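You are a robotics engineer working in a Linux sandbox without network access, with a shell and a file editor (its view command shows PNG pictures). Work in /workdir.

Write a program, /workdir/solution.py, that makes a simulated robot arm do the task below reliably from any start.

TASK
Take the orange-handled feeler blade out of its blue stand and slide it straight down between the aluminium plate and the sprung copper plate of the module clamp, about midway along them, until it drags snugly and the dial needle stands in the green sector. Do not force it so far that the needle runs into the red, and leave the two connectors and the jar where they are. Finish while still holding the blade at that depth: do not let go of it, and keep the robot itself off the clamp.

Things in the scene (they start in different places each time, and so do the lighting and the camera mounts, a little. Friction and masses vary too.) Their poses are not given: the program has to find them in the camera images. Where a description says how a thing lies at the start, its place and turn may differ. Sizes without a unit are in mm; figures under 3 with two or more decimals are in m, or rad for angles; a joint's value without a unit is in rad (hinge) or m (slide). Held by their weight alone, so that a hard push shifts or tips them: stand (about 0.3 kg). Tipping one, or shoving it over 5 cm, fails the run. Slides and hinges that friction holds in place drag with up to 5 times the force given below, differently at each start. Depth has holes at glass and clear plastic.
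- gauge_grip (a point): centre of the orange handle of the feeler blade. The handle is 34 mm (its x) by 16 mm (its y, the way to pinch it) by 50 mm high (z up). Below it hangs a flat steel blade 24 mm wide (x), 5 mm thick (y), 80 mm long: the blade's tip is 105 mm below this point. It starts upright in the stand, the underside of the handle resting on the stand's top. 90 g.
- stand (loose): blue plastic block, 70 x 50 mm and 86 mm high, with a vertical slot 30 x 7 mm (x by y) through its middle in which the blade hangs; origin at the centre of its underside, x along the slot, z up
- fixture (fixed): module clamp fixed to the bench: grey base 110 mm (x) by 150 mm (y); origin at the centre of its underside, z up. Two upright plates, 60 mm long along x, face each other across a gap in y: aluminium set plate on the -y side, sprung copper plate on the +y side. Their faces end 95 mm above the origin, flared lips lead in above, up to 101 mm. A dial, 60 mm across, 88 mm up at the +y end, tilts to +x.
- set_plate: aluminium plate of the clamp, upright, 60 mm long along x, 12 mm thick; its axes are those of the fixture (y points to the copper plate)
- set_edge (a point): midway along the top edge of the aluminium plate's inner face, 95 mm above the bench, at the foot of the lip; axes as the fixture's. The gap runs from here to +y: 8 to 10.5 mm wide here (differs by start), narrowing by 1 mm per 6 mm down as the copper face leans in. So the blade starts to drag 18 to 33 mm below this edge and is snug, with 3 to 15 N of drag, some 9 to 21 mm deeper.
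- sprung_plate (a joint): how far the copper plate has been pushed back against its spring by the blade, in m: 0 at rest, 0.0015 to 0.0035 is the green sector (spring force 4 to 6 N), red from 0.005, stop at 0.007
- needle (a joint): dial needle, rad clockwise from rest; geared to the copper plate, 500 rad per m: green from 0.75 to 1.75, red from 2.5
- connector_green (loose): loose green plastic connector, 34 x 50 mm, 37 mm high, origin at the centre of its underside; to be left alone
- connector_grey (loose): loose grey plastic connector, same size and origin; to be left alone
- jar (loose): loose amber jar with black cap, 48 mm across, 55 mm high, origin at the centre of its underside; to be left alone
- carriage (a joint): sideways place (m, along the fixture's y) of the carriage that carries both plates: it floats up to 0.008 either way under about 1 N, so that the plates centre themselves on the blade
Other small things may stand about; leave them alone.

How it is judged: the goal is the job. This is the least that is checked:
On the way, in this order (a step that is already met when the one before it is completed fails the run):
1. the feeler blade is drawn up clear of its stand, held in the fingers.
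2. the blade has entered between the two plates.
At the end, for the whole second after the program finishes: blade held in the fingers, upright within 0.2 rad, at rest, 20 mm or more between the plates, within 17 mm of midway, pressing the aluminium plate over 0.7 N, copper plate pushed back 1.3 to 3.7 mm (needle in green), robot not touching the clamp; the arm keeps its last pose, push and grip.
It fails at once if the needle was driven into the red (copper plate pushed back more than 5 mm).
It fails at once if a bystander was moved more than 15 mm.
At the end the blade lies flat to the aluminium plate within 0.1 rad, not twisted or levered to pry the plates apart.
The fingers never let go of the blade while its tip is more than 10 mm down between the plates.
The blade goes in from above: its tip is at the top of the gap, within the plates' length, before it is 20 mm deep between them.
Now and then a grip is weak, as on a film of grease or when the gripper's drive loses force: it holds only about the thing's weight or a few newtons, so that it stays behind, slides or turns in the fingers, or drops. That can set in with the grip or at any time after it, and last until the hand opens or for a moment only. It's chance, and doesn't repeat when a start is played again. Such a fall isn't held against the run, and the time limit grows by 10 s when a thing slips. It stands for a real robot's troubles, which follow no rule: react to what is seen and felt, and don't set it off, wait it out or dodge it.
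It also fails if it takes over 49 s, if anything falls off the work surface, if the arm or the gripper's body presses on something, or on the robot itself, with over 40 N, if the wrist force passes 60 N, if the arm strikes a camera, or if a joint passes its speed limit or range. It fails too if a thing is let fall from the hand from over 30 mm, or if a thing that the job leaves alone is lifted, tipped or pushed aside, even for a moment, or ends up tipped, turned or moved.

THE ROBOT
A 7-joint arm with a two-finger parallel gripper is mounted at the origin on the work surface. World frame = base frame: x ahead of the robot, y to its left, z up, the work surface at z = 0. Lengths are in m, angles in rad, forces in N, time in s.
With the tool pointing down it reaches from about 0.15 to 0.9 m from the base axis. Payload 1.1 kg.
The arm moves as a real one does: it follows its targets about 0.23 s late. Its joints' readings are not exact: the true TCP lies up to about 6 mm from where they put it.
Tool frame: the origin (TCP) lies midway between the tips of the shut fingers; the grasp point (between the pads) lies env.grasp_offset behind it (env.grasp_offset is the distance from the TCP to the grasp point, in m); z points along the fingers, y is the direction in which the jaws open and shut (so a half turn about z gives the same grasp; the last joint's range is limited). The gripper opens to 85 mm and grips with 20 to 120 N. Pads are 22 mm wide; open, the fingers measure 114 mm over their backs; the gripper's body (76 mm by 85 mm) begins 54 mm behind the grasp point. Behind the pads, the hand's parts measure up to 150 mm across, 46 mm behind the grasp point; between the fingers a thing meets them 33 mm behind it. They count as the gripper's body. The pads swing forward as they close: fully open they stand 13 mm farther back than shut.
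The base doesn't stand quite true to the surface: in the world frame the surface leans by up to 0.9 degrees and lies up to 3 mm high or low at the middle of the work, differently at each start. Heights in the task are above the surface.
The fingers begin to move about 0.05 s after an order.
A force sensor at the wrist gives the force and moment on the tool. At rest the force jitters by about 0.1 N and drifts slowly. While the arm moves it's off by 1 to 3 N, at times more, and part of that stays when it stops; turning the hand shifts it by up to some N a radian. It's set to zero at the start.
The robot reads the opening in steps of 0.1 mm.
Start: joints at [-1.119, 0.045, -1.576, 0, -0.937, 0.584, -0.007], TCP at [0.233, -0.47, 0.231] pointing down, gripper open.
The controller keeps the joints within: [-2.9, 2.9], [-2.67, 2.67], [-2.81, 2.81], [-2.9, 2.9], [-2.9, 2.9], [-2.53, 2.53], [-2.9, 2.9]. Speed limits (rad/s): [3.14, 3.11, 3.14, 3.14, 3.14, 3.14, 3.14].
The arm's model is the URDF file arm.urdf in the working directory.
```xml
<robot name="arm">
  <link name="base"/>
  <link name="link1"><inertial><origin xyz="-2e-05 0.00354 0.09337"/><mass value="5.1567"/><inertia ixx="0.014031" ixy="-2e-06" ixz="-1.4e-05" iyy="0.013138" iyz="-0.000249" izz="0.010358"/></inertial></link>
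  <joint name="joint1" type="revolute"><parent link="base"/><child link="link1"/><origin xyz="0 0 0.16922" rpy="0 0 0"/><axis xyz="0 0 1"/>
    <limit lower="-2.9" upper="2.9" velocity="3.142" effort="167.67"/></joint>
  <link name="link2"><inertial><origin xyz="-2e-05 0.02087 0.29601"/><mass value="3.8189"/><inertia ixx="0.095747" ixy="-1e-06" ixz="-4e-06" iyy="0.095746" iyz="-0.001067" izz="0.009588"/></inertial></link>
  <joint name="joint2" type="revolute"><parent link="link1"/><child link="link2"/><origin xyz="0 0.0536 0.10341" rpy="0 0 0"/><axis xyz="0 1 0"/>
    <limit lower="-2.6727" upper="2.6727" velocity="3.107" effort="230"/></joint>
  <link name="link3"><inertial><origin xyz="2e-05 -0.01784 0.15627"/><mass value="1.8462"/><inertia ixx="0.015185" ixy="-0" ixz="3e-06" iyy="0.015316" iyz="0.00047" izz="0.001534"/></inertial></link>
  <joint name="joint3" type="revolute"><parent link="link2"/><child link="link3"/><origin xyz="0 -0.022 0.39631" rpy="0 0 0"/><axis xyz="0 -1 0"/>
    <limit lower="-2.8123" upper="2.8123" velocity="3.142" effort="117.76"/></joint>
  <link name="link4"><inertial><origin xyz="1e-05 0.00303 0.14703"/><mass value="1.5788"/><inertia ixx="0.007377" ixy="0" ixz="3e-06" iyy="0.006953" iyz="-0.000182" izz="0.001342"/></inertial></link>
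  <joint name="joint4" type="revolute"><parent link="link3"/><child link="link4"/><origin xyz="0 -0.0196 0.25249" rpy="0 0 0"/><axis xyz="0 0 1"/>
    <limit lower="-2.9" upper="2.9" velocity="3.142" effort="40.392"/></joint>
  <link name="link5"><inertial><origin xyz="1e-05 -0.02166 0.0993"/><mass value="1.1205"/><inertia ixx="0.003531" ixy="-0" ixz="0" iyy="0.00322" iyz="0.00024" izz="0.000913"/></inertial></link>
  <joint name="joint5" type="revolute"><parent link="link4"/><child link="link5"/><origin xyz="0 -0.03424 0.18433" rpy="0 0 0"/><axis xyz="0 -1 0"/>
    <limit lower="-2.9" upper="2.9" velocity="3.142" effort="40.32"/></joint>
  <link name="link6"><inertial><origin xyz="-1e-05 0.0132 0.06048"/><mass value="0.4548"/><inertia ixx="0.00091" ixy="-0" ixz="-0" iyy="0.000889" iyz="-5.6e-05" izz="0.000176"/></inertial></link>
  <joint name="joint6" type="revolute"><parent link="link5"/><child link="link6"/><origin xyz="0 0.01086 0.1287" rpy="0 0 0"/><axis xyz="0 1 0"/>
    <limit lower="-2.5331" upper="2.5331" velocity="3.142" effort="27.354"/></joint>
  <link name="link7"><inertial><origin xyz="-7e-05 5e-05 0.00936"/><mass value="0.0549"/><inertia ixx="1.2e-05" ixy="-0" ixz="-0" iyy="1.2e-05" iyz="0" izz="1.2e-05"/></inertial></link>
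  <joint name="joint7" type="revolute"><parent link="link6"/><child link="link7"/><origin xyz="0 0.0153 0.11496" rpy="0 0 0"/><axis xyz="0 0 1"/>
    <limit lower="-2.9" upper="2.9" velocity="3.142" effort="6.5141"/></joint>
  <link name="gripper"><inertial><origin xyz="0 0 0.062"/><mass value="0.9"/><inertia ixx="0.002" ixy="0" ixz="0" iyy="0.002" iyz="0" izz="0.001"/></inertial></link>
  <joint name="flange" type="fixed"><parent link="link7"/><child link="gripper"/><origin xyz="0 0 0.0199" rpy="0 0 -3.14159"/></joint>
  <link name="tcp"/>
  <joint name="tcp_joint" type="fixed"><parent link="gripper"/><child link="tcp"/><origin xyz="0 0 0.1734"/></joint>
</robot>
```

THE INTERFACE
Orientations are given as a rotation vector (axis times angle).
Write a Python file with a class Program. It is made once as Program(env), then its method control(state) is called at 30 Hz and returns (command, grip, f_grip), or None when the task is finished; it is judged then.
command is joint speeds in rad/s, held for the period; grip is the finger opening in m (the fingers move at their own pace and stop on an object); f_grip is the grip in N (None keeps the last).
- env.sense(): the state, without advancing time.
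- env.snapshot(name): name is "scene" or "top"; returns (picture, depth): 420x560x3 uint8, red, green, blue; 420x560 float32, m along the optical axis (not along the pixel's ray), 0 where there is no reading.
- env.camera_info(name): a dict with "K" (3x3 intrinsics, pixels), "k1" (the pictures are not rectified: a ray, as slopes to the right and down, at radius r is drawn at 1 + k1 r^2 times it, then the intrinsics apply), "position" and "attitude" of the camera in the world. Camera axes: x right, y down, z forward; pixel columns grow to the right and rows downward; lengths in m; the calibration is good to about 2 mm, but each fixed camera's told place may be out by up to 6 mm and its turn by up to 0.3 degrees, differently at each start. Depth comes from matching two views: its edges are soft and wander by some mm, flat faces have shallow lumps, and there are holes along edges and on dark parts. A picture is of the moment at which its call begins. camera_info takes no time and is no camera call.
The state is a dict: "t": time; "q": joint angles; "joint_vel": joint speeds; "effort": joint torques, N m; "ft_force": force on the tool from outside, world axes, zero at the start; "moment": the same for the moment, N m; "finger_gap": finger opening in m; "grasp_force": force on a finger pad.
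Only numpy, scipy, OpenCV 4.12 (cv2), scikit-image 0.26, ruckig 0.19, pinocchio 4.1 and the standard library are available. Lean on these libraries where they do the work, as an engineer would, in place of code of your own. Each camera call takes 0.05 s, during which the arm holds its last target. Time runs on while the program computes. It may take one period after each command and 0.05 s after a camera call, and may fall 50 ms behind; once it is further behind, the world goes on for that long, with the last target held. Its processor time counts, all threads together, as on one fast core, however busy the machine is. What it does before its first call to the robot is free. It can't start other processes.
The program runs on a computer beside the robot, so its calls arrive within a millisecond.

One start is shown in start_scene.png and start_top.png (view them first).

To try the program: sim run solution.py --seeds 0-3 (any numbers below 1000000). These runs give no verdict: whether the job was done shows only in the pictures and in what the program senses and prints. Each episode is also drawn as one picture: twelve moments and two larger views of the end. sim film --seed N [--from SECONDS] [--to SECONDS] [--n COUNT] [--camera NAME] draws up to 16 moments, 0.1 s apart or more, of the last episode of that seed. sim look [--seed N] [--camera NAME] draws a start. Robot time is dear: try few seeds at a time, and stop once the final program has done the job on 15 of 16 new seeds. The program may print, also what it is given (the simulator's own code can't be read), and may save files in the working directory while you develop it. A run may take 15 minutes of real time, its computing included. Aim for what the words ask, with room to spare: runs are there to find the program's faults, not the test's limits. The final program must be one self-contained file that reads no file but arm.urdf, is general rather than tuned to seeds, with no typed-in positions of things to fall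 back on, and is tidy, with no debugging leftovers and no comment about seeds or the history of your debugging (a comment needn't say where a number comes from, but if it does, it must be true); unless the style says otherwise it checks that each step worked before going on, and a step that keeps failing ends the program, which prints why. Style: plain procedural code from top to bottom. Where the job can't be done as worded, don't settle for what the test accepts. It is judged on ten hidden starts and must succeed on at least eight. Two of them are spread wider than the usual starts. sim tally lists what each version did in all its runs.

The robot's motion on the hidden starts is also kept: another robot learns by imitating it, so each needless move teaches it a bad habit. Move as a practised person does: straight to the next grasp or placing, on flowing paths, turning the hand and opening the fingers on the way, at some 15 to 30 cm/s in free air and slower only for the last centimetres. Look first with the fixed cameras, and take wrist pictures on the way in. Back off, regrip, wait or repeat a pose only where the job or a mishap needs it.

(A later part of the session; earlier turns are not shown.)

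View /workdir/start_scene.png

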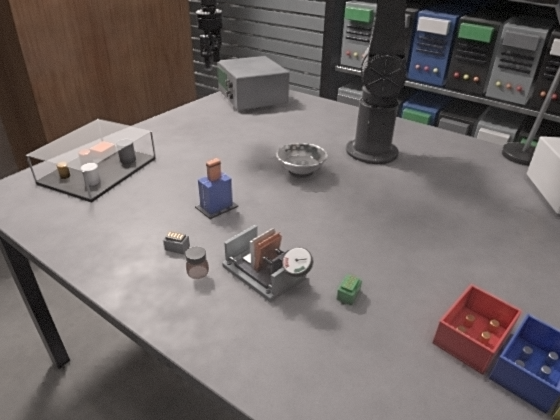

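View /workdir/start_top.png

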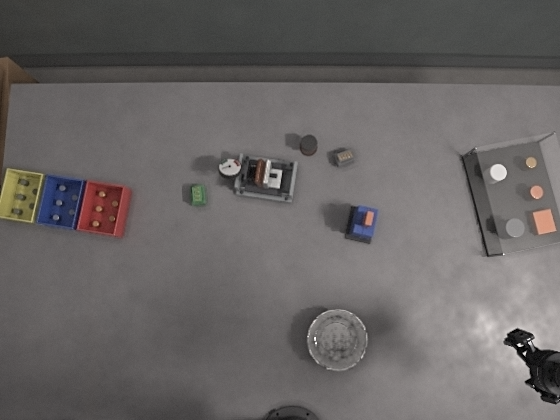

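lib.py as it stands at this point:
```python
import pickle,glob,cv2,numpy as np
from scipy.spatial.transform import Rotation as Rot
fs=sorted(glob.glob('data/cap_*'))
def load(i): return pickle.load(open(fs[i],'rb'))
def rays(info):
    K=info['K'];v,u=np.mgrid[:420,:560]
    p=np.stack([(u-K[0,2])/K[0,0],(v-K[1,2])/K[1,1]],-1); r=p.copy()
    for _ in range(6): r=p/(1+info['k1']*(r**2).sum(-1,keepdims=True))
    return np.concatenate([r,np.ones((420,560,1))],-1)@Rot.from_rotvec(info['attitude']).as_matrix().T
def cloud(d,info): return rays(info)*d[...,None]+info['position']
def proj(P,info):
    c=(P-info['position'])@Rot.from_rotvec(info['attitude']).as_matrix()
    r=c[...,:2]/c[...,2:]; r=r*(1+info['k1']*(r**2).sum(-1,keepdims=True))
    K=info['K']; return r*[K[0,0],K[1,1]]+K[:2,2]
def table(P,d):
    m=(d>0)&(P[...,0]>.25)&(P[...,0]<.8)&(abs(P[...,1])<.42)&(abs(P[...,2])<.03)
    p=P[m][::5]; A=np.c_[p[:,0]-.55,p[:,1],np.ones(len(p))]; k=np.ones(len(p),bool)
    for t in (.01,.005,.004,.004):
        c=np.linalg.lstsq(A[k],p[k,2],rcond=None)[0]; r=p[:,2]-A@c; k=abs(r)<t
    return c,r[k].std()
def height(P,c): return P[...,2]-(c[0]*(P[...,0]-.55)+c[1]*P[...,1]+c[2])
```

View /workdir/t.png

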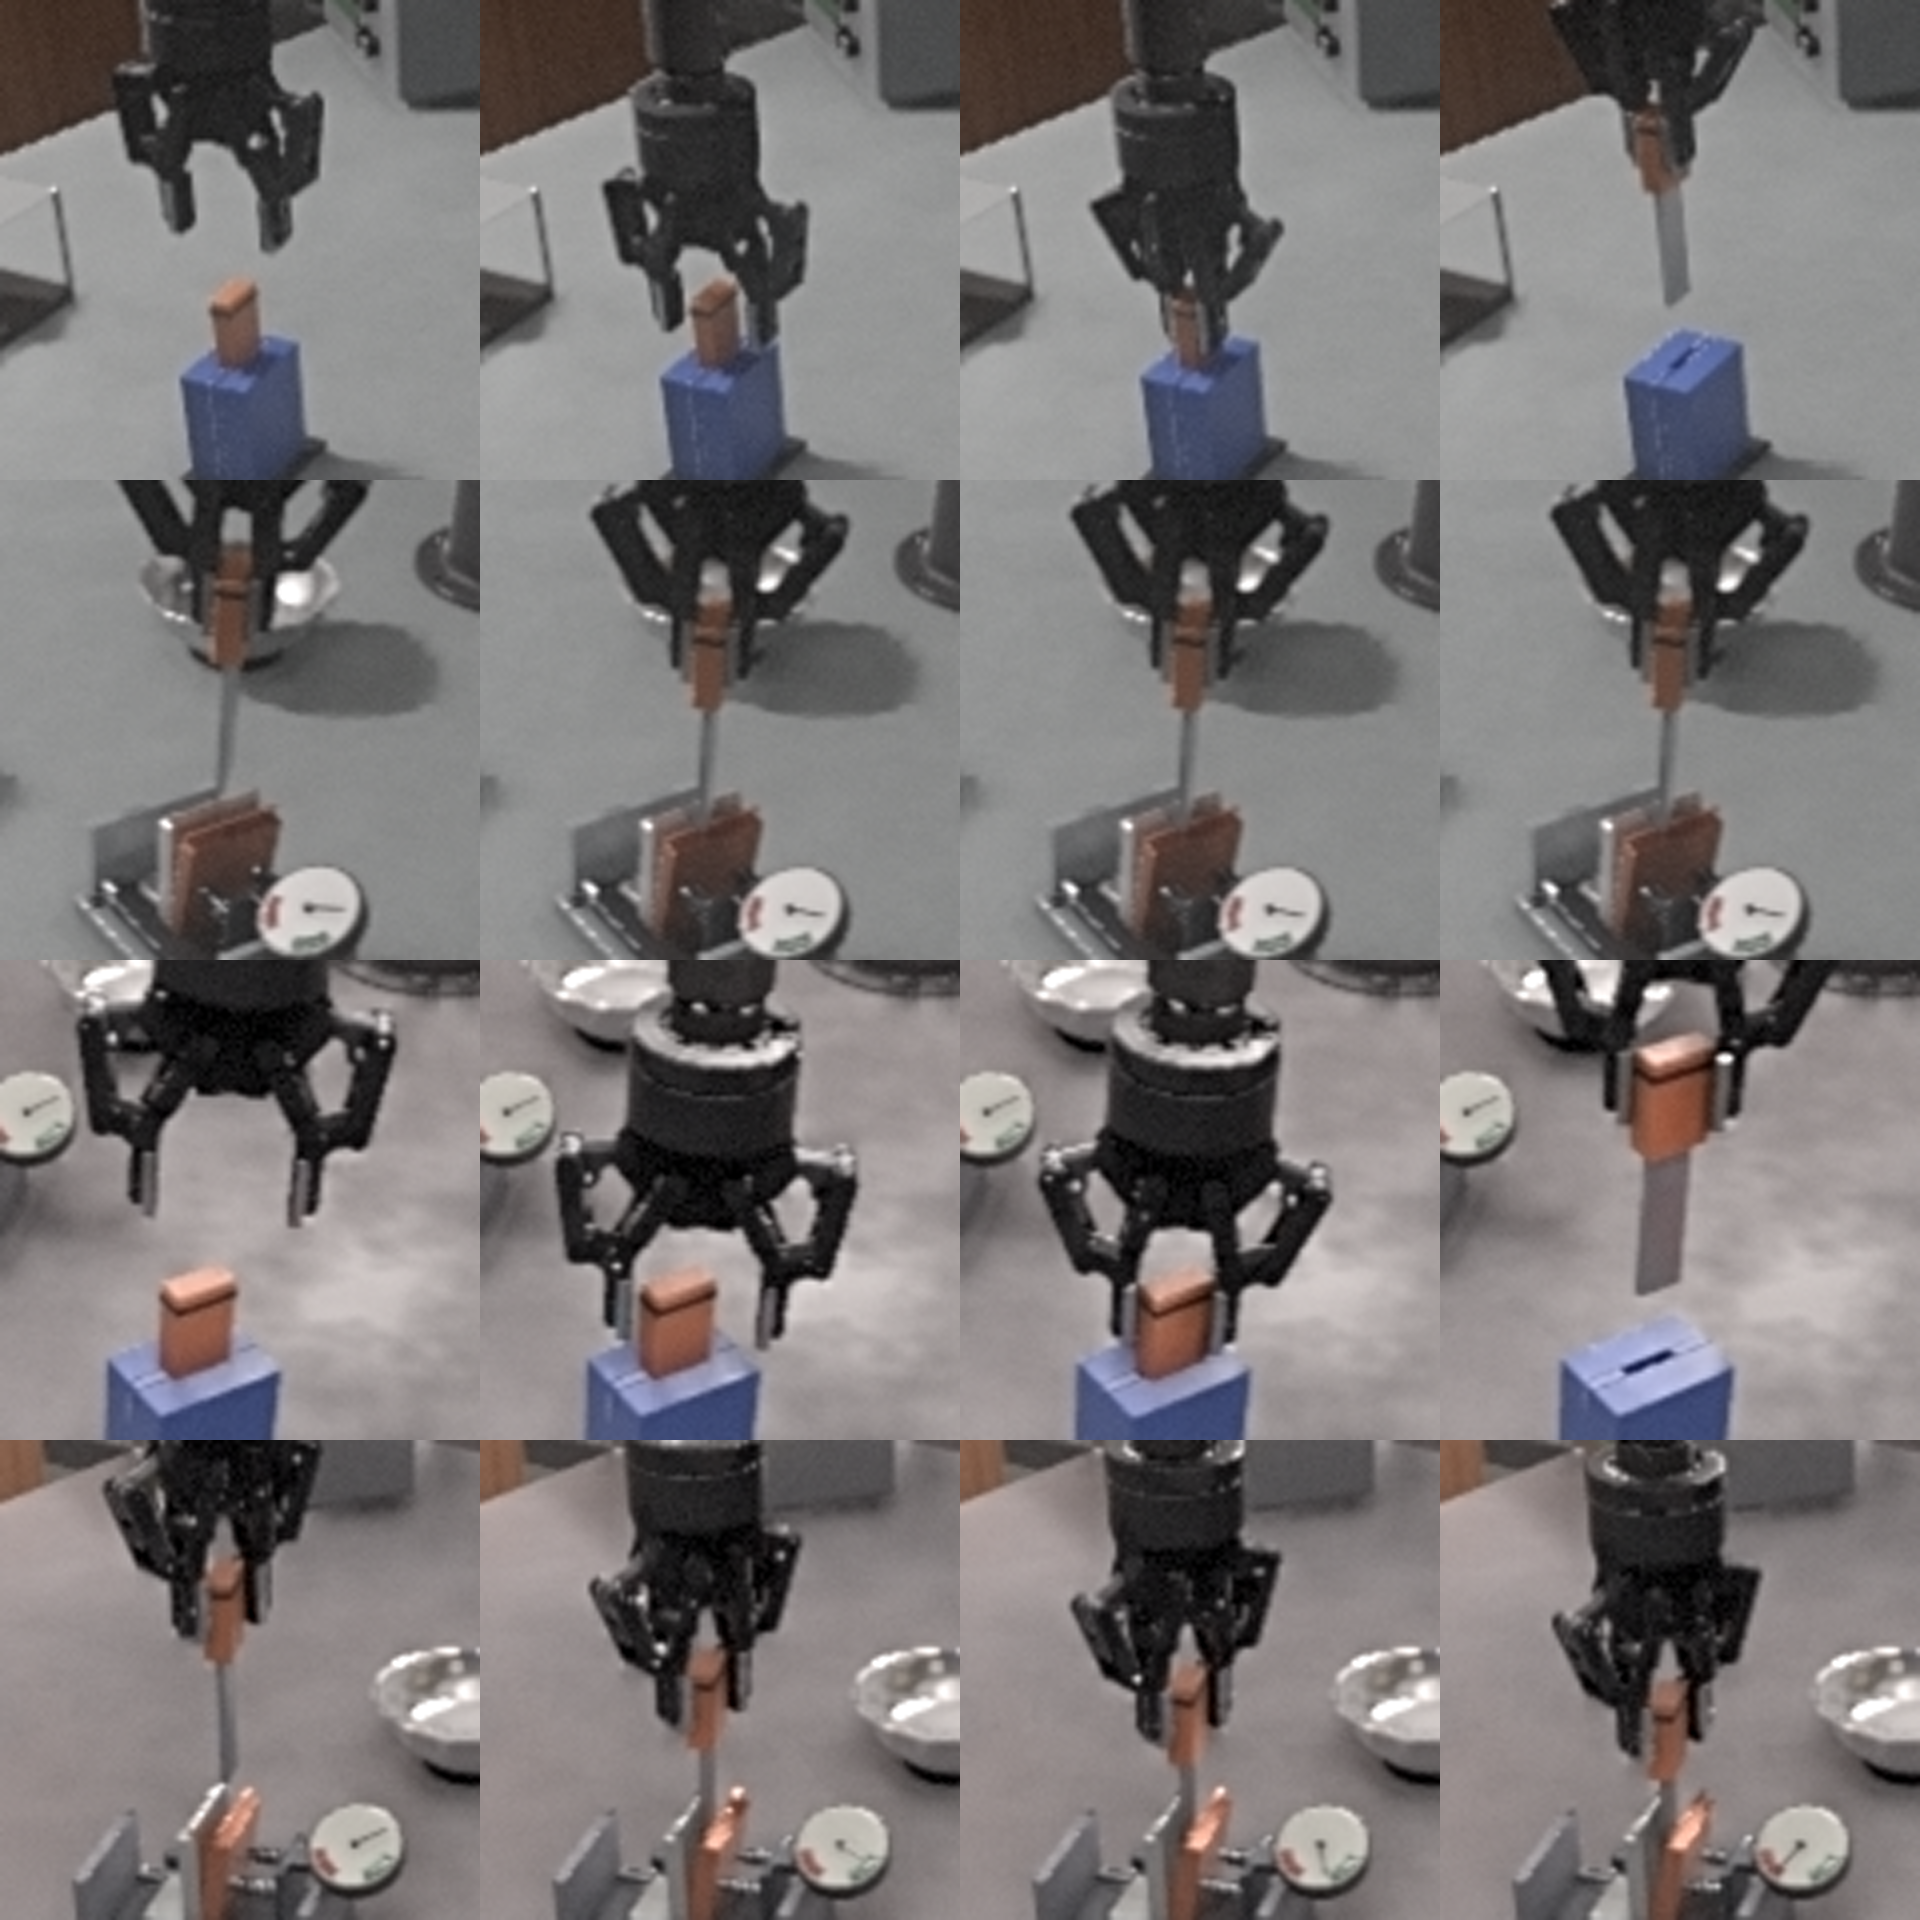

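```bash
cd /workdir; cat > v6.py <<'E'
from lib import *
import sys
from scipy import ndimage as nd
from scipy.optimize import minimize
PS=pickle.load(open('poses.pkl','rb'))
def Rz(a): c,s=np.cos(a),np.sin(a); return np.array([[c,-s,0],[s,c,0],[0,0,1]])
PAR=dict(bh=10,wx=50,wy0=69,wy1=75,wy2=69,wy3=75,wz=58,a0=-16.5,a1=-4.5,c0=4.5,c1=16,pz=20,al=-10,cl=10,dx=0,dy=85,dz=88,tilt=28,dr=27)
def model(p):
    B=[[-55,55,-75,75,0,p['bh']],[-p['wx'],p['wx'],-p['wy1'],-p['wy0'],p['bh'],p['wz']],[-p['wx'],p['wx'],p['wy2'],p['wy3'],p['bh'],p['wz']],[-30,30,p['a0'],p['a1'],p['pz'],95],[-30,30,p['c0'],p['c1'],p['pz'],95]]
    L=[]
    for b in B:
        lo,hi=np.array(b[::2],float),np.array(b[1::2],float)
        for ax in range(3):
            for i in (0,1):
                for j in (0,1):
                    a=lo.copy();o=[k for k in range(3) if k!=ax];a[o[0]]=(lo,hi)[i][o[0]];a[o[1]]=(lo,hi)[j][o[1]];e=a.copy();e[ax]=hi[ax];L.append((a,e))
    for y in (p['al'],p['cl']): L.append((np.array([-30,y,101.]),np.array([30,y,101.])))
    t=np.linspace(0,2*np.pi,25);c=np.c_[np.cos(t),np.sin(t),0*t]*p['dr']@Rot.from_rotvec([0,np.radians(p['tilt']),0]).as_matrix().T+[p['dx'],p['dy'],p['dz']]
    L+=list(zip(c[:-1],c[1:]))
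    return np.array(L)/1000
def world(X,pose,c):
    W=X@Rz(pose[2]).T+[pose[0],pose[1],0];W[...,2]-=height(W*[1,1,0],c);return W
if __name__=='__main__':
  rows=[]
  for i in map(int,sys.argv[1:]):
    d=load(i);pose=PS[i][0]-[0,0,.07];row=[]
    for n in('top','scene'):
        info=d[n+'_info'];im,de=d[n][0];c,_=table(cloud(de,info),de)
        uv=proj(world(model(PAR),pose,c),info);u,v=uv.reshape(-1,2).mean(0).astype(int)-[55,40];k=9
        im=((d[n][0][0]/2+d[n][1][0]/2)/255)**.7*255
        z=cv2.resize(im.astype(np.uint8)[v:v+90,u:u+105,::-1],None,fx=k,fy=k,interpolation=cv2.INTER_LANCZOS4)
        for a,b in ((uv-[u,v]+.5)*k).astype(int): cv2.line(z,tuple(a),tuple(b),(0,255,0))
        row.append(z)
    rows.append(np.hstack(row))
  cv2.imwrite('t.png',np.vstack(rows))
E
python3 v6.py 5 8
```

View /workdir/t.png

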